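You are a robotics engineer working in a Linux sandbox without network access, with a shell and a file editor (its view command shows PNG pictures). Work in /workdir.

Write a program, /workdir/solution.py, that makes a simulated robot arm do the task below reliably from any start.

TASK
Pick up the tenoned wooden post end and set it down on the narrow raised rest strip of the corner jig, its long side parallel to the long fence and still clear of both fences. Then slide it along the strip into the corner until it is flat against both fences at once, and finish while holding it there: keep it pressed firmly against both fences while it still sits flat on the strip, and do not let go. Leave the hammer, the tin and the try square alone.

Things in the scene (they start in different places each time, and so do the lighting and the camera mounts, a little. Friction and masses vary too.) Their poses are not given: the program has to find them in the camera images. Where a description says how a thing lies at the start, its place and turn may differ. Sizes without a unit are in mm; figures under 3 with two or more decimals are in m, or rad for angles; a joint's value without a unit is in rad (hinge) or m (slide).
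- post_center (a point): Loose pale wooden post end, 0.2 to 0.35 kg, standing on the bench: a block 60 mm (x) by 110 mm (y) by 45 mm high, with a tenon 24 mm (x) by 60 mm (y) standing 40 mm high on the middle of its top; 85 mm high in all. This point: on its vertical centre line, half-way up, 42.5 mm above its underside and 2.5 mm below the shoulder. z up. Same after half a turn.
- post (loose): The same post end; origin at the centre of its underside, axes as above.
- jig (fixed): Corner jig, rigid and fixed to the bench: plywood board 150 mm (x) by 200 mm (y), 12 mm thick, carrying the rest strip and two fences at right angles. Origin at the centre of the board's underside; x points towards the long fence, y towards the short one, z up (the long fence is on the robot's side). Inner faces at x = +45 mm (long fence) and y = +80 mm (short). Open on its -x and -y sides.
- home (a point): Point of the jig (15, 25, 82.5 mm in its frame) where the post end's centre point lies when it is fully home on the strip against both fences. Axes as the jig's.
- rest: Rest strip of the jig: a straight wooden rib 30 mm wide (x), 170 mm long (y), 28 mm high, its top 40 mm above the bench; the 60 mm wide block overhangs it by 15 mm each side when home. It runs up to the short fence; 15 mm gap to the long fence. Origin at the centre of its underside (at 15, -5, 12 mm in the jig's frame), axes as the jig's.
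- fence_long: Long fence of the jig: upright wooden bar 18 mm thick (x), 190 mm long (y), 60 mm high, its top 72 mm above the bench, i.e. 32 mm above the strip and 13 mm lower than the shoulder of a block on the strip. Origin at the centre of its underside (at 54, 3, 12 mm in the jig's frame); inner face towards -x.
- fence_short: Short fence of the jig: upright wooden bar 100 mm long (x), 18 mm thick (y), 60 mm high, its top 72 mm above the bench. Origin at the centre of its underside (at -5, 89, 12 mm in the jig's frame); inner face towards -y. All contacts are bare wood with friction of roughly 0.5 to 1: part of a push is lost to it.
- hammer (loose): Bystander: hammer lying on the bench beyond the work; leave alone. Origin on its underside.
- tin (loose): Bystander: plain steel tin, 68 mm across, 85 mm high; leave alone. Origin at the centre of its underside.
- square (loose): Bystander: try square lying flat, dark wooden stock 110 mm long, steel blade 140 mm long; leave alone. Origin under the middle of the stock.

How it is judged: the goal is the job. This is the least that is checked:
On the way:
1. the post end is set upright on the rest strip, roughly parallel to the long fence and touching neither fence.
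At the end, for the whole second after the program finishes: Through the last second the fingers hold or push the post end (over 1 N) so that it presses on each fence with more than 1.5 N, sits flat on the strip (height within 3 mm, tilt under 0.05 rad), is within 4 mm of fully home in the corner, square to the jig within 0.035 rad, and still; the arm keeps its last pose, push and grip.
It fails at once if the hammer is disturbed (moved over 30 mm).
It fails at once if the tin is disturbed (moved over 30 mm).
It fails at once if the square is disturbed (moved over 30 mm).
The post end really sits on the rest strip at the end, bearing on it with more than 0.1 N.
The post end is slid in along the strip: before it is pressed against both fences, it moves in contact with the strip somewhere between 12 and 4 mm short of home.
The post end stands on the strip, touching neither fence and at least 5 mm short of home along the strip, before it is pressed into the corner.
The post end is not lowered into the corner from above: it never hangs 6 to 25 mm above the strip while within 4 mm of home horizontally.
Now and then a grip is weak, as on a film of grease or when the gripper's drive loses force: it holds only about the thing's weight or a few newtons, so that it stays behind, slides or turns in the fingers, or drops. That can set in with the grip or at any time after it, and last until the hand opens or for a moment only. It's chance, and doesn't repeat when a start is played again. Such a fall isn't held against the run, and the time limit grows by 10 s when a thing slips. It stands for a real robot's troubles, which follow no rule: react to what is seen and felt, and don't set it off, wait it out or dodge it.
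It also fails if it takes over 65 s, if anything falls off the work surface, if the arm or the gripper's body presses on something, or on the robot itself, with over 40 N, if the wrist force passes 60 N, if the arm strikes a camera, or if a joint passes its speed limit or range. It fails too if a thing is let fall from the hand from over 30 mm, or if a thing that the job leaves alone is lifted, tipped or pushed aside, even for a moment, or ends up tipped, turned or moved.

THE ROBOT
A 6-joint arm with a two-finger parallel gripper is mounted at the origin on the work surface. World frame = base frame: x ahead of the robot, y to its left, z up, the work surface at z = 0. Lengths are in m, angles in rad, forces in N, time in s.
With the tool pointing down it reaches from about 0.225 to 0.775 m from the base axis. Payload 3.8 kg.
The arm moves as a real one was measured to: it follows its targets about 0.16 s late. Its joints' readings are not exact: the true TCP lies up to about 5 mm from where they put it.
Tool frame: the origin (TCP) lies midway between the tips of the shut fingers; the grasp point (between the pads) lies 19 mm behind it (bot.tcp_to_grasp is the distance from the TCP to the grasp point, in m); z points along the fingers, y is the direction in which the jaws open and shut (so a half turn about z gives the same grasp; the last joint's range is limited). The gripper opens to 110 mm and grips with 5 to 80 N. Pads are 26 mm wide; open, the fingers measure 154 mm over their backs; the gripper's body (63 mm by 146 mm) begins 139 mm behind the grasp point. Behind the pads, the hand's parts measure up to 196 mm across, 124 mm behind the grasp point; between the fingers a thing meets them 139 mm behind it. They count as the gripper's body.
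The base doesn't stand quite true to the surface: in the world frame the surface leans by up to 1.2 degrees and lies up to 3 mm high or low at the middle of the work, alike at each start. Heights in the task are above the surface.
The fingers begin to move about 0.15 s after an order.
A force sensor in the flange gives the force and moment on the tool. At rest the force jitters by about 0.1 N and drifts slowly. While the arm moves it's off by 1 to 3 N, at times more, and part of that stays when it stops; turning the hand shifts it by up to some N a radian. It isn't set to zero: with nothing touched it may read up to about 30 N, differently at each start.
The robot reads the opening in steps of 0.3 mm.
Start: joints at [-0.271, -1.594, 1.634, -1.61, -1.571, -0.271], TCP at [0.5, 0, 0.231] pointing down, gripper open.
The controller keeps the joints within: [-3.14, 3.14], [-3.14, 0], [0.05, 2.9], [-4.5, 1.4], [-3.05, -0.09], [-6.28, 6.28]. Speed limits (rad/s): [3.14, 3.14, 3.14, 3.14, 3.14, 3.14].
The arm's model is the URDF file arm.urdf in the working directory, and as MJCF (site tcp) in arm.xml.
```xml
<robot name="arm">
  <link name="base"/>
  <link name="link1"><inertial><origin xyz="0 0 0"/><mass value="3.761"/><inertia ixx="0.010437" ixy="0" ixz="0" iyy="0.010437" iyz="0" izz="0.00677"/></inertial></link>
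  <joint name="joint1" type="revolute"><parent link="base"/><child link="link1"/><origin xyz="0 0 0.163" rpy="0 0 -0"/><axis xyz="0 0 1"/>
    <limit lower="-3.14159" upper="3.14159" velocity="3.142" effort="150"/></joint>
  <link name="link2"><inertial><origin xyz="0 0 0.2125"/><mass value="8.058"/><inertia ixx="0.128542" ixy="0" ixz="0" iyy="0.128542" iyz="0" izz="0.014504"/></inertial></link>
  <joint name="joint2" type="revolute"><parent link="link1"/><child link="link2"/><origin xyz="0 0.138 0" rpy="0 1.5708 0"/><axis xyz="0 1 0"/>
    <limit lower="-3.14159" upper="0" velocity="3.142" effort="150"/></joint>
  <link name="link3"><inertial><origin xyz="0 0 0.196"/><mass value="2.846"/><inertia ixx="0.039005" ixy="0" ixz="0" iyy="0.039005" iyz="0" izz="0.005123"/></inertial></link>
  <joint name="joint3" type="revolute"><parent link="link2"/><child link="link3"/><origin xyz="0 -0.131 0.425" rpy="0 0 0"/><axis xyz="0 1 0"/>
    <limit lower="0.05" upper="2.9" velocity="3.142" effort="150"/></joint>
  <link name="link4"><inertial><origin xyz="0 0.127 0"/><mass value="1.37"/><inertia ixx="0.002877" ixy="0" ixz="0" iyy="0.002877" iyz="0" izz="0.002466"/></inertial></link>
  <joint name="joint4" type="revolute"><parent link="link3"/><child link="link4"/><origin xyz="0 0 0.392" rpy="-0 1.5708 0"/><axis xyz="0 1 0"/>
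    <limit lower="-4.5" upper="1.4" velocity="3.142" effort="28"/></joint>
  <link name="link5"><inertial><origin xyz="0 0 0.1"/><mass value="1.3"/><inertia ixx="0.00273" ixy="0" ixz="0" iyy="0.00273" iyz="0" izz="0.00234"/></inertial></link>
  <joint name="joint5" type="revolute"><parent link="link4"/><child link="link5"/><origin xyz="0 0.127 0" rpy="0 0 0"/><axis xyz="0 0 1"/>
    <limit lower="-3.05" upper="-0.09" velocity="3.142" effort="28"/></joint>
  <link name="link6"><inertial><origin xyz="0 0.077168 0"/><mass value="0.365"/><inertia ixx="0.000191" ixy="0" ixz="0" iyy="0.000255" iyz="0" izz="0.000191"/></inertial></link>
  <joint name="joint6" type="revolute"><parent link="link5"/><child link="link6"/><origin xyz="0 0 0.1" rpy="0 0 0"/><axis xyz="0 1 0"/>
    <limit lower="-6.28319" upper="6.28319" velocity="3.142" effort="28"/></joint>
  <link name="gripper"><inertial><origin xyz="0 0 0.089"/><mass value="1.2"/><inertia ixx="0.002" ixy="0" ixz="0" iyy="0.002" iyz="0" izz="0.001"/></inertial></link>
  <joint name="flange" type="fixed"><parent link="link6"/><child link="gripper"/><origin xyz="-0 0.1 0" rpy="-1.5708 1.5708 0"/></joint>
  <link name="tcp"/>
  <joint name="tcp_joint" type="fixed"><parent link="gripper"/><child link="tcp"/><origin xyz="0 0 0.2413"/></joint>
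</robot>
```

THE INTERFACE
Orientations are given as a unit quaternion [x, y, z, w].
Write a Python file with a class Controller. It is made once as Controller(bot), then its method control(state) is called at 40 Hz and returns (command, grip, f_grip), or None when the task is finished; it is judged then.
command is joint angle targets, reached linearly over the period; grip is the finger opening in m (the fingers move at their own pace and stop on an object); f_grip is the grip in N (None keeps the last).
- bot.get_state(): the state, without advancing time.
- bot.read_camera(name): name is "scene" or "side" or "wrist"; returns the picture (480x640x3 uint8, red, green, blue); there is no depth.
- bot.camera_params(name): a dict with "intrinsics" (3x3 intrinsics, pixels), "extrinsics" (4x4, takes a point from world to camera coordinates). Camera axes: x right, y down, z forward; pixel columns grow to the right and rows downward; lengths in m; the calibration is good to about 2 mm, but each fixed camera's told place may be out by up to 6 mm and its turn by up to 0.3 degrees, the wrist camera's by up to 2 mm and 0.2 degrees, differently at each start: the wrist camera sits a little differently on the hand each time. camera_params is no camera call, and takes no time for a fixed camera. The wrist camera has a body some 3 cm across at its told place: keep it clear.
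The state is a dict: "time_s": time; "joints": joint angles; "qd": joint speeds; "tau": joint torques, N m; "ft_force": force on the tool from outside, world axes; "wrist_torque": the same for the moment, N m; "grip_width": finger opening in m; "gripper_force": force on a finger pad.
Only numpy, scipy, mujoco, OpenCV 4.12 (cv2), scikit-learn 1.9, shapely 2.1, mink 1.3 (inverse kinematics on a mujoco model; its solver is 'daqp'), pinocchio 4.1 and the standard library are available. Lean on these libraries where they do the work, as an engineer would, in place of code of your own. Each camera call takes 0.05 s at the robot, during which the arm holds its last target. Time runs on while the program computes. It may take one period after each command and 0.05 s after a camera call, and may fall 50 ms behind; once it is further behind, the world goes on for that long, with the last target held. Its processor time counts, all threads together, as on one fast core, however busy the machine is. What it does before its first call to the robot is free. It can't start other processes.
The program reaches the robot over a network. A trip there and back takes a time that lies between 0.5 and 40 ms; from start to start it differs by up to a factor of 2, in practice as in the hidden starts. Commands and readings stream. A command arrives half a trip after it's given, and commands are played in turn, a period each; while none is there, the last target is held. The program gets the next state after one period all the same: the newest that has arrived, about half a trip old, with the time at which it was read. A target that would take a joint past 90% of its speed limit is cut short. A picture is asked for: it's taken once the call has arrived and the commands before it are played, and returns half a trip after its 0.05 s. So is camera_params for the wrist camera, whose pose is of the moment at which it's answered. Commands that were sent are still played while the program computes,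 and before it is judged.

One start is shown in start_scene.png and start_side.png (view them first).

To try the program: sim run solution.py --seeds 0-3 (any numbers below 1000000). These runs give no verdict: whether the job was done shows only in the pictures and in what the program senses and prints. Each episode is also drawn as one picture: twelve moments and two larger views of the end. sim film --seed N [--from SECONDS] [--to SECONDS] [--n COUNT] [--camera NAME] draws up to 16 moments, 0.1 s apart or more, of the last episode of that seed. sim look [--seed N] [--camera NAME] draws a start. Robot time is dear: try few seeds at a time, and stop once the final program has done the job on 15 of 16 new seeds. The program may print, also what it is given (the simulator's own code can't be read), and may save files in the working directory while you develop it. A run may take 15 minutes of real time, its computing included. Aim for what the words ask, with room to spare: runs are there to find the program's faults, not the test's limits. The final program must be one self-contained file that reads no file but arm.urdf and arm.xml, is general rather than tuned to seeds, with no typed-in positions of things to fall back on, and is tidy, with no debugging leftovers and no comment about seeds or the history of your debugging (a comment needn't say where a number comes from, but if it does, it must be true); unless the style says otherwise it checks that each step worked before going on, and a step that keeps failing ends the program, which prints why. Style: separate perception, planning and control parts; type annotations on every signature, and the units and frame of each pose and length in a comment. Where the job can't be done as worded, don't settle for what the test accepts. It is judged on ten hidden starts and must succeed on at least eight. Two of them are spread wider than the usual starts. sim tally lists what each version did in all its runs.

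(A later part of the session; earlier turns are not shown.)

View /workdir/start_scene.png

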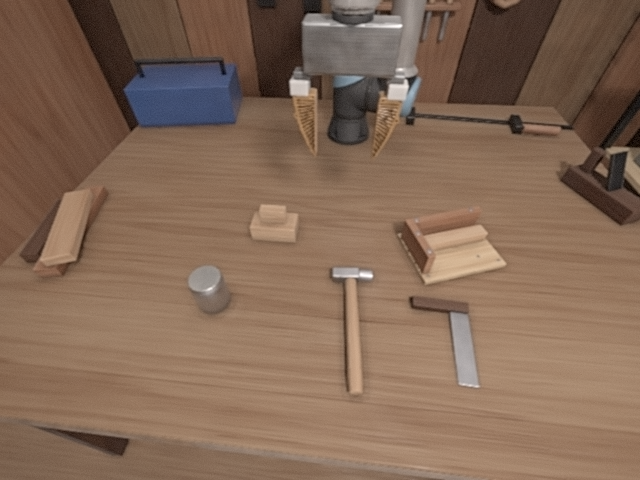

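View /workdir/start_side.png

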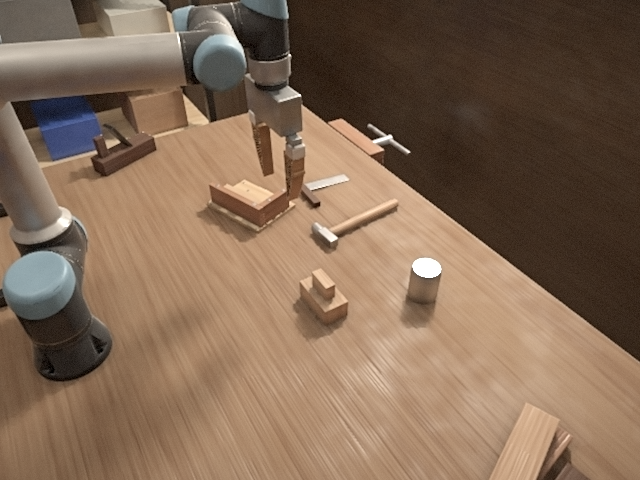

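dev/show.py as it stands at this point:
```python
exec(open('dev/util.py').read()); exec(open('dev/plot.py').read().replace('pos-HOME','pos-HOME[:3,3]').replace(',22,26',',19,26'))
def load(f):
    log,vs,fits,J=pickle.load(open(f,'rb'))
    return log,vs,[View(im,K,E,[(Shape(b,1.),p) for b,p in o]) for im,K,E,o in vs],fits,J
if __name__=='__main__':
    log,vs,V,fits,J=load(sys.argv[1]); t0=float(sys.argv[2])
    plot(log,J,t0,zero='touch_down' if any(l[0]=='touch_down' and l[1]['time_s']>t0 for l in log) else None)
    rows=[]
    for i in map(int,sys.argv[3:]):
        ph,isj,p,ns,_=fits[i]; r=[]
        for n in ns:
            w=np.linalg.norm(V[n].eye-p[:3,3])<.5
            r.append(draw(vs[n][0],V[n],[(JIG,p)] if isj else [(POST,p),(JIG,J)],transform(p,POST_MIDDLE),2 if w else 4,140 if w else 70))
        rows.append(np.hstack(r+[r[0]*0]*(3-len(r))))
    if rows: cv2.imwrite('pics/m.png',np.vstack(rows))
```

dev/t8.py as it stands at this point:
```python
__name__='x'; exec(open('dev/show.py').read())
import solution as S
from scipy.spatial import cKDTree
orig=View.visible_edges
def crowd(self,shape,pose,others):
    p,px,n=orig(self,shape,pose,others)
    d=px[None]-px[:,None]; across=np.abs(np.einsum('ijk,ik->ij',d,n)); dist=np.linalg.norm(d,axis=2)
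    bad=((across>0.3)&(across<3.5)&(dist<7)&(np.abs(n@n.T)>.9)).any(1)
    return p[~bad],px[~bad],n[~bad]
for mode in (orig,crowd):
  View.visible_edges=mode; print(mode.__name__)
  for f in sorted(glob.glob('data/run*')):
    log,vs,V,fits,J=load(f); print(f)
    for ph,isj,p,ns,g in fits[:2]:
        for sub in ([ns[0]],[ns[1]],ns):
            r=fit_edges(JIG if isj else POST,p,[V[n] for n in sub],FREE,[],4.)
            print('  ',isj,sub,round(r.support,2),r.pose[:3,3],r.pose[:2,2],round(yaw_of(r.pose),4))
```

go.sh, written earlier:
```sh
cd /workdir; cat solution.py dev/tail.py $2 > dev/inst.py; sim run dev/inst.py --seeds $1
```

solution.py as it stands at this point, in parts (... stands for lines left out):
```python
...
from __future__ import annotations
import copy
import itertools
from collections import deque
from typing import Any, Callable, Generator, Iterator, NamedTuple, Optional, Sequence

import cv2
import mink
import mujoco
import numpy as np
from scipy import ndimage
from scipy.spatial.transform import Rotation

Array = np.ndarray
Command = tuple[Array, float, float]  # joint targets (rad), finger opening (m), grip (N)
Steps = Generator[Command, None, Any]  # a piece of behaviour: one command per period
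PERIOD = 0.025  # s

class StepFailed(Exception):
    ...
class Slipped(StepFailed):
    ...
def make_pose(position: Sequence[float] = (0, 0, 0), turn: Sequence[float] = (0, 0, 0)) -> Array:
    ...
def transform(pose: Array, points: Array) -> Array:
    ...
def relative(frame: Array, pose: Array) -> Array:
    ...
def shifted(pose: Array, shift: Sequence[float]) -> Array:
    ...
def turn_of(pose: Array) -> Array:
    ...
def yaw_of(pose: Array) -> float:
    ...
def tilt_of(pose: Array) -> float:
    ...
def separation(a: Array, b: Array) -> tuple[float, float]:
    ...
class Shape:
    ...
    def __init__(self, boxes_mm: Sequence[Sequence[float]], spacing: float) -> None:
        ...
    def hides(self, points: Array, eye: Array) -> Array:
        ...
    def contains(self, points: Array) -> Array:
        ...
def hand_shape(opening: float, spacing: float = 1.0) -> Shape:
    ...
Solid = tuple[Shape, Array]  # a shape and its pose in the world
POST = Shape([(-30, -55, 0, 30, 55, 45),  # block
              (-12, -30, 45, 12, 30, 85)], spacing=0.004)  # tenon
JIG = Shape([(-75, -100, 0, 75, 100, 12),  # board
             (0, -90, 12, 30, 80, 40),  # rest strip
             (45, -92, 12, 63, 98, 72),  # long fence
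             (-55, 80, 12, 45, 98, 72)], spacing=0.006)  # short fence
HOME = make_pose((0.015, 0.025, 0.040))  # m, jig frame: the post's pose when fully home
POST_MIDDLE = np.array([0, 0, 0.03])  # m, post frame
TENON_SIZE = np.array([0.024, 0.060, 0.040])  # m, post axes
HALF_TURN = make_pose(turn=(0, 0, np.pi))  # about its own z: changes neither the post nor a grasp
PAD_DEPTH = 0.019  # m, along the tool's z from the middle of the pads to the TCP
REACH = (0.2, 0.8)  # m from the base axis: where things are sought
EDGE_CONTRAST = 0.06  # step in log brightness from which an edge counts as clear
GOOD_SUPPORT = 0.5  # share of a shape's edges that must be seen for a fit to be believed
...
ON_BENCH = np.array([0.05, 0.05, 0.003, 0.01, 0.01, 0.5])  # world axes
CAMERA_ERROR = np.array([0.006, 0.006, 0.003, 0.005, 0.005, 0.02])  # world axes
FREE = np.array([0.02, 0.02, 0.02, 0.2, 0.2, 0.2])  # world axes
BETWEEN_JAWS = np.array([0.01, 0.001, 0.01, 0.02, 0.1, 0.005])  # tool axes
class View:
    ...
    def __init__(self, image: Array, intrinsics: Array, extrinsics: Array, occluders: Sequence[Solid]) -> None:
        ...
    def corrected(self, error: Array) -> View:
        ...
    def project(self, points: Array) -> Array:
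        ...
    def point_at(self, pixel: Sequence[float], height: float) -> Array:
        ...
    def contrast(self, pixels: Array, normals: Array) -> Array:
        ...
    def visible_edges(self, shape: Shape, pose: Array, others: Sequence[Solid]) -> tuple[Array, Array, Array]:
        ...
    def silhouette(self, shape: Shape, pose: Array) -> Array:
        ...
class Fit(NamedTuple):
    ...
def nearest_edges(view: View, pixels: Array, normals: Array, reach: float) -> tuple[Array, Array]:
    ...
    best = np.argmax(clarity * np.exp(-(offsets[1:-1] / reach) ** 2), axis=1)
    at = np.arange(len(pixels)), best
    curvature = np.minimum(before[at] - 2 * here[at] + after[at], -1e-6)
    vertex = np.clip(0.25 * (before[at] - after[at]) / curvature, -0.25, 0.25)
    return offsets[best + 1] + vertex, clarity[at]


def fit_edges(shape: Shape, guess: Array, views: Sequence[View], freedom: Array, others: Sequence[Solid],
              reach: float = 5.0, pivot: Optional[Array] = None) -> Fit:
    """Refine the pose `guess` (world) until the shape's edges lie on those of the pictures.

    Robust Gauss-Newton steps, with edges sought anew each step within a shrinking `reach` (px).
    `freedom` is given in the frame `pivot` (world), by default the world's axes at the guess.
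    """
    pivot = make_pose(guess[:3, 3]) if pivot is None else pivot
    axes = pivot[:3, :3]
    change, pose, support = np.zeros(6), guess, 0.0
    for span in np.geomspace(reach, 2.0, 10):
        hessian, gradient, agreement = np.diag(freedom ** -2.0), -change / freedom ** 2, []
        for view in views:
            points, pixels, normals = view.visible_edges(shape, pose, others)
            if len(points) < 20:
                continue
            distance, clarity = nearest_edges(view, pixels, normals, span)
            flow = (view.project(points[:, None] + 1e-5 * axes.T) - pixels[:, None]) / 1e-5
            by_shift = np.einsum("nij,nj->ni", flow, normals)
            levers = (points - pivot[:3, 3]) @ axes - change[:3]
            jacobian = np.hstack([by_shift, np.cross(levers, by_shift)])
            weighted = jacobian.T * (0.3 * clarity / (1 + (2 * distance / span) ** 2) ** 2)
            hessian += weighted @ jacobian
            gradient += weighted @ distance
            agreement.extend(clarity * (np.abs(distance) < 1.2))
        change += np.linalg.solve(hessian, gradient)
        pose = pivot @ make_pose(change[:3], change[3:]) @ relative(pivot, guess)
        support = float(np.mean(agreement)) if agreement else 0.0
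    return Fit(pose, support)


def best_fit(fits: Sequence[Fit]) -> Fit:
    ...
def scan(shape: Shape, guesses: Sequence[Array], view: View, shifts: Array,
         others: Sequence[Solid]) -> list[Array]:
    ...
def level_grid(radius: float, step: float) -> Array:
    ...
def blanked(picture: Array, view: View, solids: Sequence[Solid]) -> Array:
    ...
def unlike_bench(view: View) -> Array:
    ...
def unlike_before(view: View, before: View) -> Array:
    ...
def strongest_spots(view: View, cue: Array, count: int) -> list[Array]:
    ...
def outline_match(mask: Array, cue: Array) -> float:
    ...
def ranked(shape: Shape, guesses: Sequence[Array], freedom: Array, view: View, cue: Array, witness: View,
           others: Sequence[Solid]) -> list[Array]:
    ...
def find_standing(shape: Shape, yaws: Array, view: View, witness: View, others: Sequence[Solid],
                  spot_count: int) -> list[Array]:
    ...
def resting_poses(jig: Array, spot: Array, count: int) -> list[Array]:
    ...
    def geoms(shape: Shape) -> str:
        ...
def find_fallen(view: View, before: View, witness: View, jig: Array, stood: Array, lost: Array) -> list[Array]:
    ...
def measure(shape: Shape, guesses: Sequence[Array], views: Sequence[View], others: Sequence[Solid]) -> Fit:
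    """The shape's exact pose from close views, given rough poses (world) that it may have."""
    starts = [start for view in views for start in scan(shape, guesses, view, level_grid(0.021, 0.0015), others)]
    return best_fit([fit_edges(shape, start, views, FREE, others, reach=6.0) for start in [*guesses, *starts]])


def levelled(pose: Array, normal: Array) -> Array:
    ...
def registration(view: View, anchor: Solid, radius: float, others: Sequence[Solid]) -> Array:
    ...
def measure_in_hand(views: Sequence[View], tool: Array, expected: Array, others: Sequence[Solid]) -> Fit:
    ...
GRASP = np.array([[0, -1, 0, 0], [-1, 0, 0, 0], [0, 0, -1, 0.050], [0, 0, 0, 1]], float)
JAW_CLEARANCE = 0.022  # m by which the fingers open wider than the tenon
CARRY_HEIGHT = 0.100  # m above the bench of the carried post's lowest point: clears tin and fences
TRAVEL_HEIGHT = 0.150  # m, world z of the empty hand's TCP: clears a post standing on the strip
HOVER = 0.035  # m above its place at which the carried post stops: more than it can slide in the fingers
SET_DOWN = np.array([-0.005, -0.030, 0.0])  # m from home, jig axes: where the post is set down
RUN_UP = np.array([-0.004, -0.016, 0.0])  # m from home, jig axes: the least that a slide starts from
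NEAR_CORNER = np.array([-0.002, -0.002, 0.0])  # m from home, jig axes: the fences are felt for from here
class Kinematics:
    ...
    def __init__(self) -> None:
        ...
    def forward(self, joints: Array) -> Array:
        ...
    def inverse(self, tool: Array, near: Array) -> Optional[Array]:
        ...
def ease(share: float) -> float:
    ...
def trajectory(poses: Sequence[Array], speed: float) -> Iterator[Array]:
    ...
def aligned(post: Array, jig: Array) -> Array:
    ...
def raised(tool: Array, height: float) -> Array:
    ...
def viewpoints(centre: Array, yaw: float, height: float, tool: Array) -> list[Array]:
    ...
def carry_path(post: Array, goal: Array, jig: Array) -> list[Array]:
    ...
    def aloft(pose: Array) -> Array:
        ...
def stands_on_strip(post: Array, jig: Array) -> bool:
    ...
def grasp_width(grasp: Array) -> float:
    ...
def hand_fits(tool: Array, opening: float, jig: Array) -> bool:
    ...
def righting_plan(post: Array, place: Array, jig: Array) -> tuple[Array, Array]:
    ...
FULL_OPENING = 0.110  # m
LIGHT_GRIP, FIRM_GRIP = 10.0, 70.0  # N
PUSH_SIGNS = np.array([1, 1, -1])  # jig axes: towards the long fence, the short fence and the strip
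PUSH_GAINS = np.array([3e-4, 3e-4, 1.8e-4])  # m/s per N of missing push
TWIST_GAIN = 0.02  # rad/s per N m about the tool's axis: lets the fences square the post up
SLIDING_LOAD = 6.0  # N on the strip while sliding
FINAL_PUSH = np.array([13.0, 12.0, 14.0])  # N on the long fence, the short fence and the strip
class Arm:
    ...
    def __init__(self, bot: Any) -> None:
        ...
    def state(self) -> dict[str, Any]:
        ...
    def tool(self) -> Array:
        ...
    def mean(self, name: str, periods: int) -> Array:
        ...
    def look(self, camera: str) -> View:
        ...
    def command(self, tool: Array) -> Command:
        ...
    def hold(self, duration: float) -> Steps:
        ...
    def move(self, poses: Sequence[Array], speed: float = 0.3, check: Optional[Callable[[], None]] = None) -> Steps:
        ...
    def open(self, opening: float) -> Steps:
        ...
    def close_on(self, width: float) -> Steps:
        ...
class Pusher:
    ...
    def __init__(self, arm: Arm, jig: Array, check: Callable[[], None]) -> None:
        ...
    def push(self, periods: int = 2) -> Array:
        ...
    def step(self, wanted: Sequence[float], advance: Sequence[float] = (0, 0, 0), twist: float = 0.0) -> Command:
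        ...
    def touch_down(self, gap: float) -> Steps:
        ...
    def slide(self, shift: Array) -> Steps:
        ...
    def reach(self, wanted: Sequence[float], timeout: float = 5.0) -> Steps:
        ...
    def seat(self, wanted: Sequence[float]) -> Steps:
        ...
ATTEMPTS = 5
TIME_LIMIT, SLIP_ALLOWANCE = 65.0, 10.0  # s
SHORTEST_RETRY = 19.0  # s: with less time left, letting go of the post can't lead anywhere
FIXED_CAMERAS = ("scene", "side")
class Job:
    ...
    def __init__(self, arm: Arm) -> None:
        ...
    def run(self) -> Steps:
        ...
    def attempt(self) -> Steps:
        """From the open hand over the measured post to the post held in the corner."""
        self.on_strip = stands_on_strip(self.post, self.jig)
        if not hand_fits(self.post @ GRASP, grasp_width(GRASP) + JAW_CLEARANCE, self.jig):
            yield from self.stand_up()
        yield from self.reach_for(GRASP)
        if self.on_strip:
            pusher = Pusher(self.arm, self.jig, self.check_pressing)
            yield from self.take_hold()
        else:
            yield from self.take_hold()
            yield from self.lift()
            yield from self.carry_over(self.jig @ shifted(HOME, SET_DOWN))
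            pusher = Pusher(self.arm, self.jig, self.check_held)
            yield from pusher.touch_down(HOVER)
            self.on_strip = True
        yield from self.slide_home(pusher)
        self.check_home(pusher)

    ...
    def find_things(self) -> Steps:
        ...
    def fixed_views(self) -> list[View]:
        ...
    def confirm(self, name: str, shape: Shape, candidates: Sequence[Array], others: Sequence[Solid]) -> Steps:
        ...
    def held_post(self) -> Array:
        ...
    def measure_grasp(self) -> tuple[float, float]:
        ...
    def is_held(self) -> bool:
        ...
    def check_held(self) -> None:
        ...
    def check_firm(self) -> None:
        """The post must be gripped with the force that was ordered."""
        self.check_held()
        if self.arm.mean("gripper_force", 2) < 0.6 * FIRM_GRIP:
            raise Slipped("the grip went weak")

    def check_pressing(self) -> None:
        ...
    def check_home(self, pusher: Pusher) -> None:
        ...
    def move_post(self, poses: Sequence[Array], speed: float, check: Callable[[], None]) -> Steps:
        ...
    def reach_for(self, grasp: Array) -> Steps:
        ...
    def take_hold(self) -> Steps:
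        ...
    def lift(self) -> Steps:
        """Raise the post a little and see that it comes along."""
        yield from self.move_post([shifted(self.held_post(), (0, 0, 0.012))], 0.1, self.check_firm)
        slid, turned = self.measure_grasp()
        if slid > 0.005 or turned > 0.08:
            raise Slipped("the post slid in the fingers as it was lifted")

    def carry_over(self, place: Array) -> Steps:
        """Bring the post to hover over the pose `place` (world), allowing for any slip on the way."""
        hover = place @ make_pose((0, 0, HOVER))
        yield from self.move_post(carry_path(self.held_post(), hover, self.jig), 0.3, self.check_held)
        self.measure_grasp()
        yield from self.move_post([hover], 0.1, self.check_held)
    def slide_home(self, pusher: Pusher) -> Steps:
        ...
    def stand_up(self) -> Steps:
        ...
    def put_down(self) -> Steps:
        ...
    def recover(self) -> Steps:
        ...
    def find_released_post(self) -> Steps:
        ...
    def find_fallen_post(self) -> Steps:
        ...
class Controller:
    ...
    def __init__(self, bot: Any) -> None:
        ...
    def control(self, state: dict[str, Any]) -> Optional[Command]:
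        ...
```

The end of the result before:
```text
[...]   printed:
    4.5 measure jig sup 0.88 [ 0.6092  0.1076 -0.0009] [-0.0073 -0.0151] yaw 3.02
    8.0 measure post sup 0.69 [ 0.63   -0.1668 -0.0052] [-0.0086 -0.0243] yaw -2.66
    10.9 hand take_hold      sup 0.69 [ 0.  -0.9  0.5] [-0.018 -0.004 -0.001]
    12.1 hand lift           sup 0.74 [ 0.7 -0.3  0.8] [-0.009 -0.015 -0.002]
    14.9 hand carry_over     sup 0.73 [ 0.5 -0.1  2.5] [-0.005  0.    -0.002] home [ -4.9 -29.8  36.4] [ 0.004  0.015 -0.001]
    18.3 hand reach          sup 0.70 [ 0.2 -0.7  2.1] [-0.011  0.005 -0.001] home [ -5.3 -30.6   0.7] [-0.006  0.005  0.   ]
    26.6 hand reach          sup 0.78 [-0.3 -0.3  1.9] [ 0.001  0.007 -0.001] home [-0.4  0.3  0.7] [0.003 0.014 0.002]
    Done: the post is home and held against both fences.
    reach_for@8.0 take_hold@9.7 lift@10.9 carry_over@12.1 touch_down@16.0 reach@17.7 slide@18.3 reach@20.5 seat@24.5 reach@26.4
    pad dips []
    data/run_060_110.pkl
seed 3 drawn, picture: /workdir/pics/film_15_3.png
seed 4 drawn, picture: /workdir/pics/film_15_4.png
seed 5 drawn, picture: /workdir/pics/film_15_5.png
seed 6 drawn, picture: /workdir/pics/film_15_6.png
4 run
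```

```bash
cd /workdir; python3 dev/show.py data/run_047_077.pkl 10 0 -1; python3 dev/show.py data/run_054_068.pkl 10; python3 dev/t8.py | grep -v False
```

View /workdir/pics/m.png

View /workdir/pics/p.png

```text
visible_edges
data/run_042_128.pkl
   True [2] 0.83 [ 0.4215  0.2823 -0.0013] [ 0.0029 -0.0142] 2.735
   True [3] 0.78 [ 0.4214  0.2817 -0.0013] [ 0.0145 -0.0085] 2.7384
   True [2, 3] 0.8 [ 0.4213  0.2818 -0.0008] [ 0.0135 -0.0131] 2.7377
data/run_044_072.pkl
   True [2] 0.73 [ 0.4488 -0.2792 -0.0092] [-0.0055 -0.0221] -2.6874
   True [3] 0.82 [ 0.4487 -0.2793 -0.0075] [ 0.0002 -0.0203] -2.6869
   True [2, 3] 0.77 [ 0.4488 -0.2791 -0.0084] [-0.0023 -0.0204] -2.6876
data/run_047_077.pkl
   True [2] 0.81 [ 0.476  -0.2202 -0.0101] [-0.0066 -0.0205] 2.9295
   True [3] 0.83 [ 0.475  -0.2211 -0.0083] [-0.0053 -0.0499] 2.9327
   True [2, 3] 0.83 [ 0.4753 -0.2206 -0.0085] [-0.0025 -0.0203] 2.9313
data/run_054_068.pkl
   True [2] 0.81 [ 0.5464 -0.31   -0.0084] [-0.0066 -0.0125] -3.0576
   True [3] 0.78 [ 0.5458 -0.3115 -0.0078] [-0.0067 -0.0423] -3.0517
   True [2, 3] 0.75 [ 0.5457 -0.3111 -0.0066] [-0.0012 -0.0178] -3.0538
data/run_060_110.pkl
   True [2] 0.88 [ 0.6099  0.109  -0.0029] [-0.0114 -0.0205] 3.0225
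   True [3] 0.91 [ 0.6091  0.1074 -0.0012] [-0.0041 -0.0209] 3.0214
   True [2, 3] 0.87 [ 0.6092  0.1076 -0.0009] [-0.0072 -0.0151] 3.0208
data/run_067_117.pkl
   True [2] 0.75 [ 0.6716  0.173  -0.0038] [ 0.002  -0.0194] 2.7303
   True [3] 0.86 [ 0.6717  0.1719 -0.0025] [ 0.0079 -0.0137] 2.7287
   True [2, 3] 0.83 [ 0.6719  0.1726 -0.0041] [-0.0001 -0.0172] 2.7294
crowd
data/run_042_128.pkl
   True [2] 0.83 [ 0.4214  0.2822 -0.0011] [ 0.0018 -0.013 ] 2.734
   True [3] 0.87 [ 0.4215  0.282  -0.0026] [ 0.0026 -0.02  ] 2.7381
   True [2, 3] 0.83 [ 0.4213  0.2818 -0.001 ] [ 0.0111 -0.0164] 2.7373
data/run_044_072.pkl
   True [2] 0.73 [ 0.4488 -0.2792 -0.0092] [-0.0055 -0.0221] -2.6874
   True [3] 0.89 [ 0.4486 -0.2791 -0.0077] [-0.0008 -0.0205] -2.6859
   True [2, 3] 0.79 [ 0.4487 -0.2791 -0.0085] [-0.0023 -0.0209] -2.6873
data/run_047_077.pkl
   True [2] 0.77 [ 0.4759 -0.2205 -0.0102] [-0.0062 -0.0148] 2.9284
   True [3] 0.92 [ 0.4751 -0.2206 -0.0078] [ 0.0004 -0.0195] 2.9329
   True [2, 3] 0.83 [ 0.4754 -0.2202 -0.0088] [-0.0026 -0.0209] 2.931
data/run_054_068.pkl
   True [2] 0.77 [ 0.5462 -0.3101 -0.0082] [-0.0061 -0.0098] -3.0582
   True [3] 0.91 [ 0.5455 -0.3112 -0.0069] [-0.0036 -0.0224] -3.0537
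   True [2, 3] 0.81 [ 0.5456 -0.311  -0.0067] [ 0.0005 -0.0221] -3.053
data/run_060_110.pkl
   True [2] 0.87 [ 0.61    0.1093 -0.0032] [-0.0091 -0.022 ] 3.0224
   True [3] 0.9 [ 0.609   0.1074 -0.0009] [-0.0042 -0.016 ] 3.0206
   True [2, 3] 0.86 [ 0.6091  0.1078 -0.0011] [-0.0043 -0.0148] 3.0205
data/run_067_117.pkl
   True [2] 0.74 [ 0.6711  0.1726 -0.003 ] [ 0.0045 -0.017 ] 2.7302
   True [3] 0.8 [ 0.6717  0.1718 -0.0025] [ 0.0072 -0.0175] 2.7293
   True [2, 3] 0.77 [ 0.672   0.1726 -0.0041] [-0.0018 -0.0188] 2.7284
```

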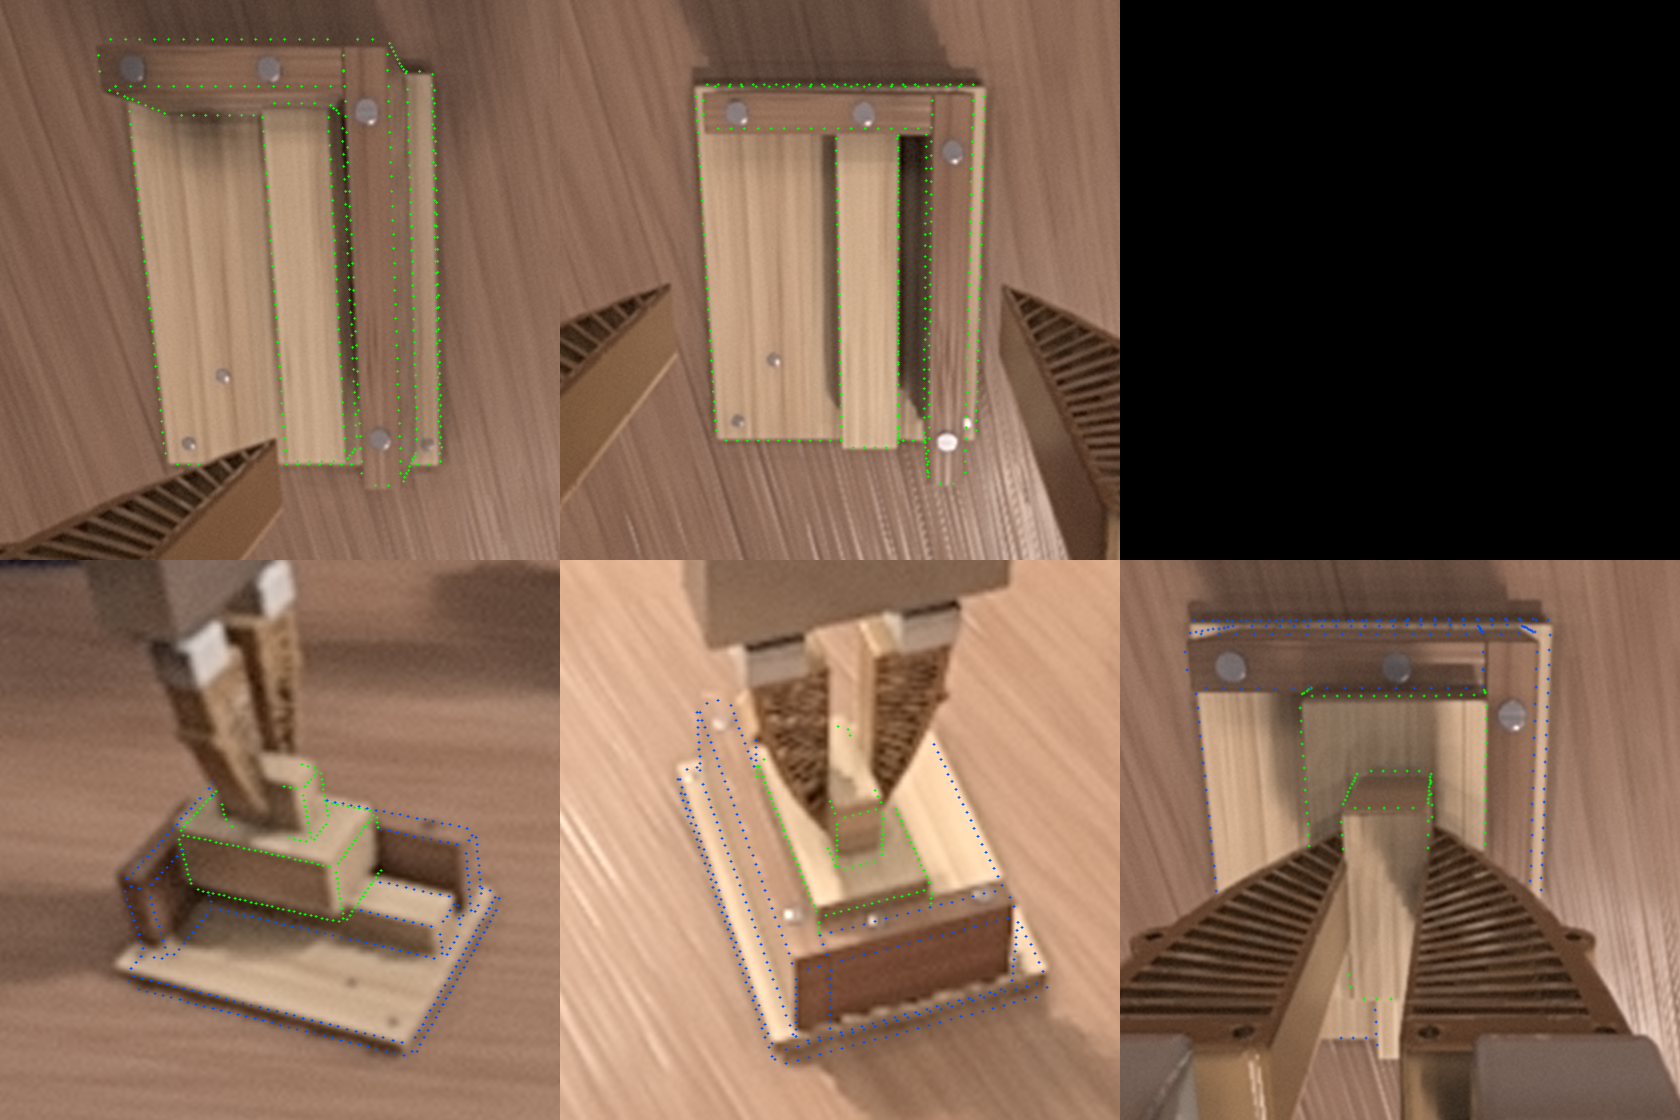

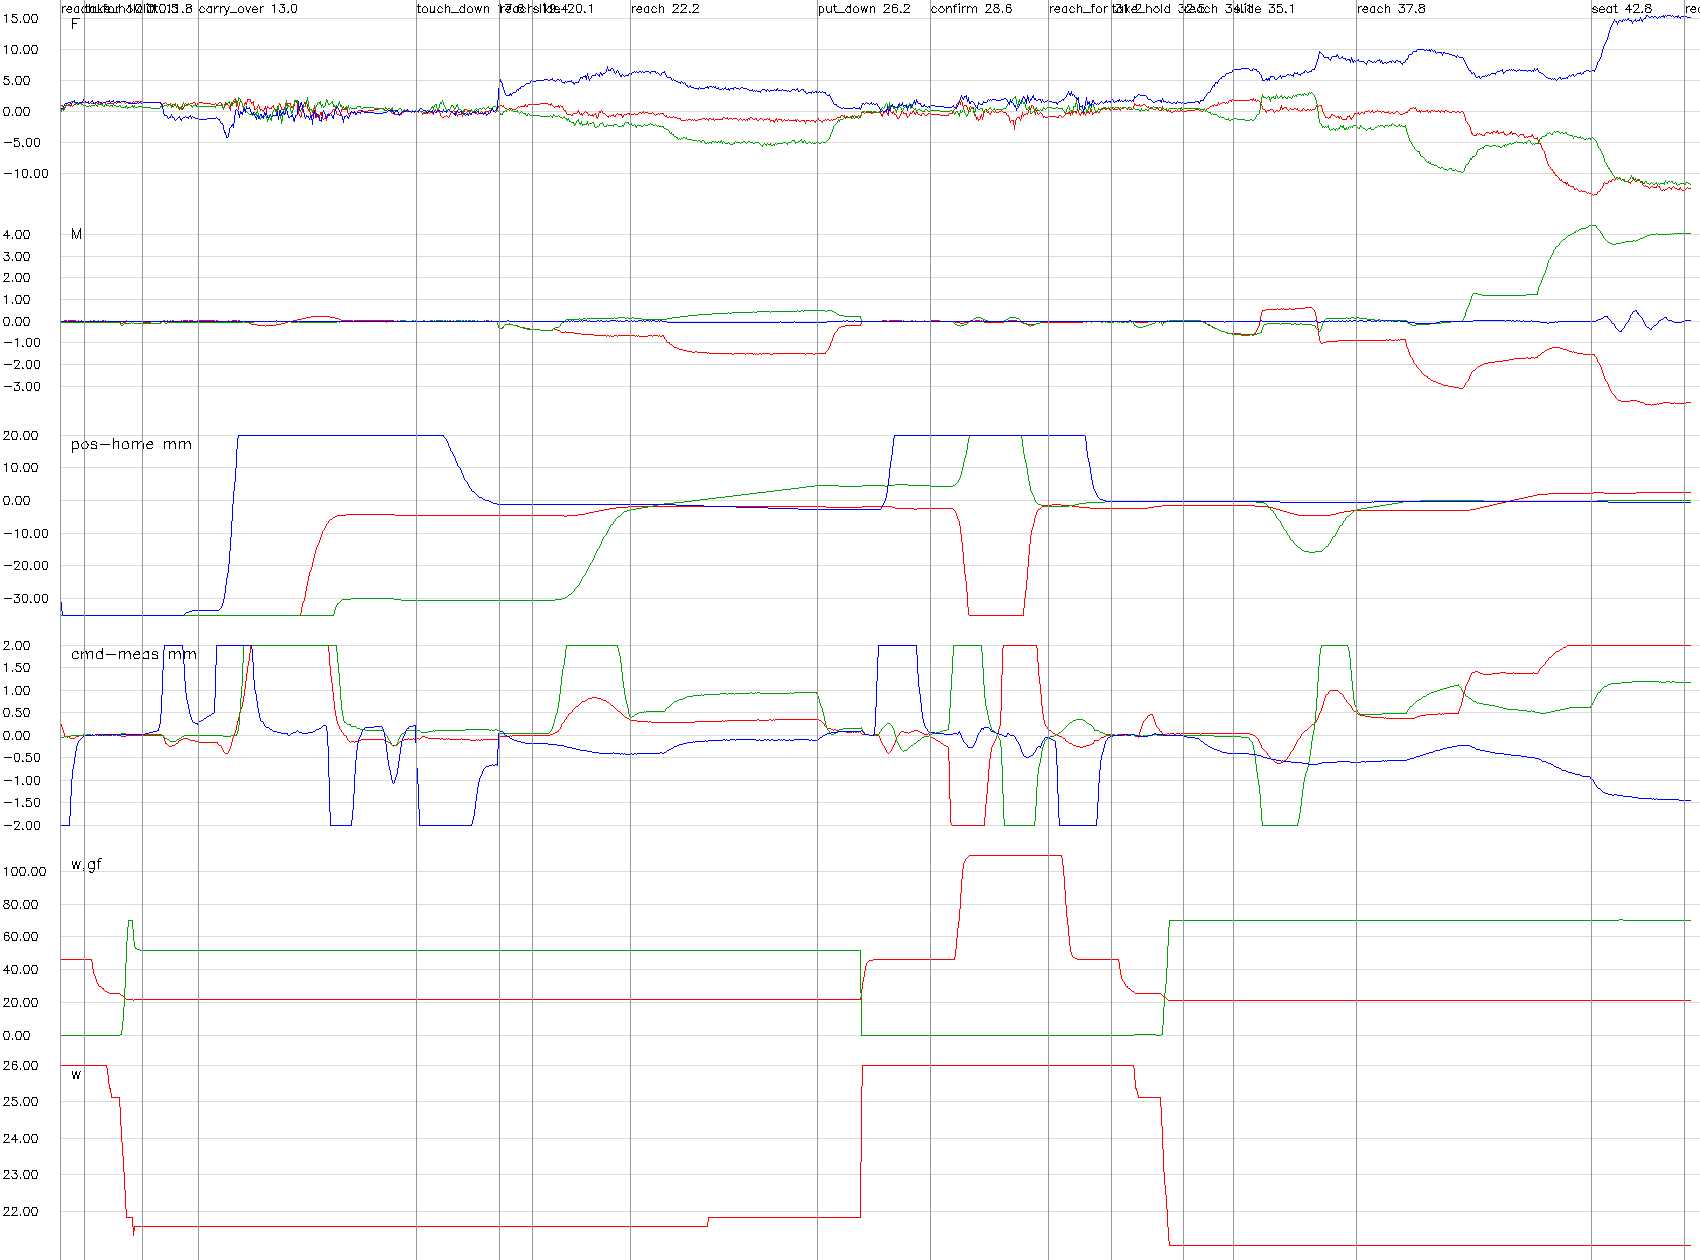

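```bash
cd /workdir; python3 - <<'E'
exec(open('dev/ed.py').read())
rep("from scipy.spatial.t","from scipy.spatial import KDTree\nfrom scipy.spatial.t")
rep("def fit_edges",'''def edge_weights(pixels: Array, normals: Array) -> Array:
    """How much each edge point counts: little where a parallel edge is too close to be told from it."""
    i, j = KDTree(pixels).query_pairs(7.0, output_type="ndarray").T
    across = np.abs(np.sum((pixels[i] - pixels[j]) * normals[i], axis=1))  # px
    crowded = (across > 0.02) & (across < 3.5) & (np.abs(np.sum(normals[i] * normals[j], axis=1)) > 0.98)
    weights = np.ones(len(pixels))
    weights[i[crowded]] = weights[j[crowded]] = 0.2
    return weights


def fit_edges''')
rep("hessian, gradient, agreement = np.diag(freedom ** -2.0), -change / freedom ** 2, []","hessian, gradient = np.diag(freedom ** -2.0), -change / freedom ** 2\n        agreeing, total = 0.0, 1e-9")
rep("            flow = (view","            weights = edge_weights(pixels, normals)\n            flow = (view")
rep("(0.3 * clarity /","(0.3 * weights * clarity /")
rep("            agreement.extend(clarity * (np.abs(distance) < 1.2))\n","            agreeing += weights @ (clarity * (np.abs(distance) < 1.2))\n            total += weights.sum()\n")
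rep("float(np.mean(agreement)) if agreement else 0.0","float(agreeing / total)")
rep("    return best_fit([fit_edges(shape, start, views, FREE, others, reach=6.0) for start in [*guesses, *starts]])\n",
"""    best = best_fit([fit_edges(shape, start, views, FREE, others, reach=6.0) for start in [*guesses, *starts]])
    return fit_edges(shape, best.pose, views, FREE, others, reach=4.5)
""")
rep("< 0.6 * FIRM_GRIP","< 0.9 * FIRM_GRIP")
save()
E
cat > dev/t9.py <<'E'
__name__='x'; exec(open('dev/show.py').read())
for f in sorted(glob.glob('data/run*')):
    log,vs,V,fits,J=load(f); print(f); t=time.process_time()
    j=find_standing(JIG,np.pi+np.arange(-1.5,1.51,.1),V[0],V[1],[],4)[0]; p=find_standing(POST,np.arange(0,np.pi,.15),V[0],V[1],[(JIG,J)],10)[0]
    for (ph,isj,_,ns,_),g in zip(fits[:2],(j,aligned(p,J))):
        r=measure(JIG if isj else POST,[g],[V[n] for n in ns],[])
        print('  ',isj,round(r.support,2),r.pose[:3,3],r.pose[:2,2],round(yaw_of(r.pose),4),np.array(separation(g,r.pose)),round(time.process_time()-t,1))
E
OMP_NUM_THREADS=1 python3 dev/t9.py
cat > dev/drop.py <<'E'
# forced drop when the carried post comes within a given distance of the jig's centre
def _hook(self,r):
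    j=D['job']; t=_t()
    if 'drop' not in D and D['ph']=='carry_over':
        d=np.linalg.norm((self.arm.tool-j.jig)[:2,3])
        if d<[.26,.14,.10,.07][int(j.jig[0,3]*100)%4]: D['drop']=t; print('FORCED DROP',t,relative(j.jig,self.arm.tool)[:3,3])
    if 'drop' in D and t<D['drop']+.25: return r[0],.027,r[2]
    return r
E
sh dev/go.sh 4-7 dev/drop.py
```

```text
data/run_042_128.pkl
   True 0.84 [ 0.4213  0.282  -0.0014] [ 0.0066 -0.0149] 2.7353 [0.0028 0.0181] 2.3
   False 0.76 [ 0.4857 -0.0636 -0.0062] [-0.003  -0.0137] 2.5155 [0.007  0.0201] 2.4
data/run_044_072.pkl
   True 0.77 [ 0.4487 -0.279  -0.0083] [-0.002 -0.02 ] -2.6872 [0.0114 0.0215] 1.9
   False 0.77 [ 0.6307  0.3036 -0.0019] [-0.0049 -0.0203] -3.0002 [0.0063 0.0301] 2.0
data/run_047_077.pkl
   True 0.81 [ 0.4755 -0.2203 -0.0089] [-0.003  -0.0221] 2.9312 [0.0115 0.0229] 1.8
   False 0.8 [ 0.48    0.3285 -0.0021] [ 0.0021 -0.0096] 1.9057 [0.0031 0.0237] 1.9
data/run_054_068.pkl
   True 0.77 [ 0.5458 -0.3106 -0.0073] [-0.0011 -0.0188] -3.0546 [0.0081 0.0193] 2.0
   False 0.84 [ 0.5708  0.2036 -0.0023] [-0.0084 -0.0067] 2.4688 [0.0034 0.0336] 2.1
data/run_060_110.pkl
   True 0.85 [ 0.6092  0.1079 -0.0012] [-0.0054 -0.0149] 3.0211 [0.0062 0.0203] 1.9
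   False 0.71 [ 0.6301 -0.1669 -0.0054] [-0.0122 -0.0222] -2.6558 [0.009 0.025] 2.0
data/run_067_117.pkl
   True 0.79 [ 0.672   0.1726 -0.0042] [-0.001  -0.0183] 2.7296 [0.0085 0.0149] 2.0
   False 0.73 [ 0.5302 -0.2067 -0.0097] [-0.0073 -0.0165] 2.6887 [0.0113 0.0195] 2.1
seed 4: ran (30.64 s, 5.15 s of it while the program computed)
  peaks (forces smoothed over 0.04 s; joint_speed as a share of its limit): {'wrist_N': 4.48, 'joint_speed': 0.61}
  printed:
    4.8 measure jig sup 0.79 [ 0.672   0.1726 -0.0041] [-0.0015 -0.0181] yaw 2.73
    9.1 measure post sup 0.73 [ 0.5302 -0.2067 -0.0096] [-0.0072 -0.0168] yaw 2.69
    12.3 hand take_hold      sup 0.74 [-0.5  0.9 -0.5] [ 0.009  0.001 -0.001]
    13.5 hand lift           sup 0.73 [-0.4  0.6  0.4] [ 0.002 -0.    -0.001]
    FORCED DROP 15.7167 [0.0044 0.0637 0.1495]
    Trying again at 16.2 s: the post is not in the fingers.
    17.6 measure post sup 0.44 [0.6434 0.1559 0.0041] [0.0305 0.0035] yaw 2.73
    25.7 measure post sup 0.37 [ 0.7233 -0.0521  0.063 ] [ 0.8588 -0.048 ] yaw 1.50
    28.9 measure post sup 0.26 [0.6661 0.2924 0.0594] [-0.9486 -0.3026] yaw 1.88
    Giving up: the post was not found.
    reach_for@9.1 take_hold@10.9 lift@12.3 carry_over@13.5 recover@16.2 find_fallen_post@17.6 confirm@20.7
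    pad dips [('carry_over', 15.9)]
    data/run_067_117.pkl
seed 5: ran (56.74 s, 10.69 s of it while the program computed)
  peaks (forces smoothed over 0.04 s; joint_speed as a share of its limit): {'wrist_N': 4.29, 'joint_speed': 0.61}
  printed:
    4.7 measure jig sup 0.83 [ 0.4754 -0.2203 -0.0089] [-0.0034 -0.0213] yaw 2.93
    9.2 measure post sup 0.81 [ 0.48    0.3285 -0.0021] [ 0.0026 -0.0089] yaw 1.91
    12.3 hand take_hold      sup 0.84 [ 0.5 -0.1  0.3] [ 0.003 -0.005  0.001]
    13.6 hand lift           sup 0.84 [ 0.3 -0.3  0.2] [ 0.    -0.003  0.   ]
    FORCED DROP 16.1917 [ 0.0203 -0.0633  0.1496]
    Trying again at 16.7 s: the post is not in the fingers.
    18.0 measure post sup 0.46 [ 0.4494 -0.2201 -0.0112] [-0.0108 -0.0602] yaw 2.92
    25.4 measure post sup 0.56 [ 0.5463 -0.2611  0.0274] [ 0.9766 -0.1991] yaw 2.78
    Trying again at 25.4 s: the post lies so that its tenon can't be gripped.
    27.2 measure post sup 0.35 [ 0.5329 -0.2795 -0.0101] [ 0.0353 -0.0982] yaw 2.98
    35.2 measure post sup 0.74 [ 0.5499 -0.2623  0.0309] [ 0.9556 -0.1793] yaw 2.90
    Trying again at 35.2 s: the post lies so that its tenon can't be gripped.
    37.1 measure post sup 0.34 [ 0.5331 -0.2798 -0.0097] [ 0.0296 -0.0925] yaw 2.98
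    45.1 measure post sup 0.59 [ 0.5922 -0.2703  0.0194] [-0.9483  0.1804] yaw 2.90
    Trying again at 45.1 s: the post lies so that its tenon can't be gripped.
    47.0 measure post sup 0.33 [ 0.5709 -0.2646 -0.0109] [ 0.0066 -0.0587] yaw 2.96
    54.9 measure post sup 0.62 [ 0.5922 -0.2703  0.0195] [-0.948  0.182] yaw 2.91
    Giving up: the post lies so that its tenon can't be gripped, in attempt 5 at 55 s.
    reach_for@9.2 take_hold@11.0 lift@12.3 carry_over@13.6 recover@16.7 find_fallen_post@18.0 confirm@20.9 recover@25.4 find_fallen_post@27.2 confirm@30.1 recover@35.2 find_fallen_post@37.1 confirm@40.0 recover@45.1 find_fallen_post@47.0 confirm@49.9 stand_up@54.9
    pad dips [('carry_over', 16.4)]
    data/run_047_077.pkl
seed 6: ran (43.93 s, 5.73 s of it while the program computed)
  peaks (forces smoothed over 0.04 s; joint_speed as a share of its limit): {'wrist_N': 20.96, 'joint_speed': 0.54}
  printed:
    4.5 measure jig sup 0.83 [ 0.6092  0.1079 -0.0013] [-0.0048 -0.0138] yaw 3.02
    8.2 measure post sup 0.71 [ 0.63   -0.1669 -0.0054] [-0.0107 -0.0222] yaw -2.66
    11.2 hand take_hold      sup 0.71 [-0.3 -0.8  0.4] [-0.017  0.006 -0.001]
    12.5 hand lift           sup 0.75 [-0.  -0.3  0.9] [-0.009  0.004 -0.001]
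    FORCED DROP 13.7417 [-0.0487  0.2502  0.1488]
    Trying again at 14.2 s: the post is not in the fingers.
    15.6 measure post sup 0.38 [ 0.6217 -0.0012 -0.0021] [-0.0876 -0.0564] yaw -2.96
    23.1 measure post sup 0.78 [ 0.6296 -0.061  -0.0049] [-0.0072 -0.0329] yaw -2.88
    26.2 hand take_hold      sup 0.70 [0.  0.1 1.6] [-0.017  0.002 -0.001]
    27.4 hand lift           sup 0.76 [0.3 0.5 2.2] [-0.011 -0.001 -0.001]
    29.9 hand carry_over     sup 0.70 [0.5 0.8 2.5] [-0.001  0.    -0.002] home [ -4.6 -29.6  35.1] [ 0.01   0.001 -0.001]
    33.4 hand reach          sup 0.72 [0.2 0.8 2.1] [ 0.001  0.003 -0.001] home [ -5.2 -30.    0.3] [0.002 0.003 0.   ]
    42.2 hand reach          sup 0.77 [-0.2  0.8  2.2] [ 0.     0.005 -0.002] home [-0.3  0.7  0.4] [-0.002  0.012  0.002]
    Done: the post is home and held against both fences.
    reach_for@8.2 take_hold@10.0 lift@11.2 carry_over@12.5 recover@14.2 find_fallen_post@15.6 confirm@18.3 reach_for@23.1 take_hold@24.9 lift@26.2 carry_over@27.4 touch_down@31.0 reach@32.7 slide@33.4 reach@35.5 seat@40.1 reach@42.1
    pad dips [('carry_over', 13.9)]
    data/run_060_110.pkl
seed 7: stopped at 49.49 s: the arm or the gripper's body pressed on something with over 40 N (gripper body/arm wrist3 on hammer_c3) (49.49 s, 5.97 s of it while the program computed)
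  peaks (forces smoothed over 0.04 s; joint_speed as a share of its limit): {'wrist_N': 38.88, 'joint_speed': 0.84}
  printed:
    4.7 measure jig sup 0.79 [ 0.5037 -0.1502 -0.0068] [ 0.0009 -0.0243] yaw 2.88
    9.3 measure post sup 0.78 [ 0.5213  0.3411 -0.0024] [ 0.0056 -0.0101] yaw 1.42
    12.5 hand take_hold      sup 0.69 [-1.5 -0.4 -0. ] [0.005 0.004 0.001]
    13.7 hand lift           sup 0.78 [-1.1 -0.5  0.8] [ 0.001 -0.001  0.002]
    FORCED DROP 16.0417 [ 0.0301 -0.0978  0.149 ]
    Trying again at 16.5 s: the post is not in the fingers.
    17.9 measure post sup 0.45 [ 0.475  -0.1424 -0.0156] [-0.0315 -0.0828] yaw 2.86
    25.3 measure post sup 0.56 [ 0.5367 -0.152   0.0176] [ 0.9684 -0.2431] yaw 0.36
    30.9 hand take_hold      sup 0.47 [ -0.2 -60.1  34.8] [-0.815 -0.822 -1.413]
    34.8 hand carry_over     sup 0.50 [  0.7 -57.6  29. ] [-0.737 -0.756 -1.443]
    39.6 measure post sup 0.41 [ 0.5198  0.3436 -0.0007] [ 0.0726 -0.1191] yaw 1.92
    46.6 measure post sup 0.82 [0.5112 0.373  0.0295] [ 0.3494 -0.9368] yaw 0.83
seed 4 drawn, picture: /workdir/pics/film_19_4.png
seed 5 drawn, picture: /workdir/pics/film_19_5.png
seed 6 drawn, picture: /workdir/pics/film_19_6.png
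seed 7 drawn, picture: /workdir/pics/film_19_7.png
4 run
```

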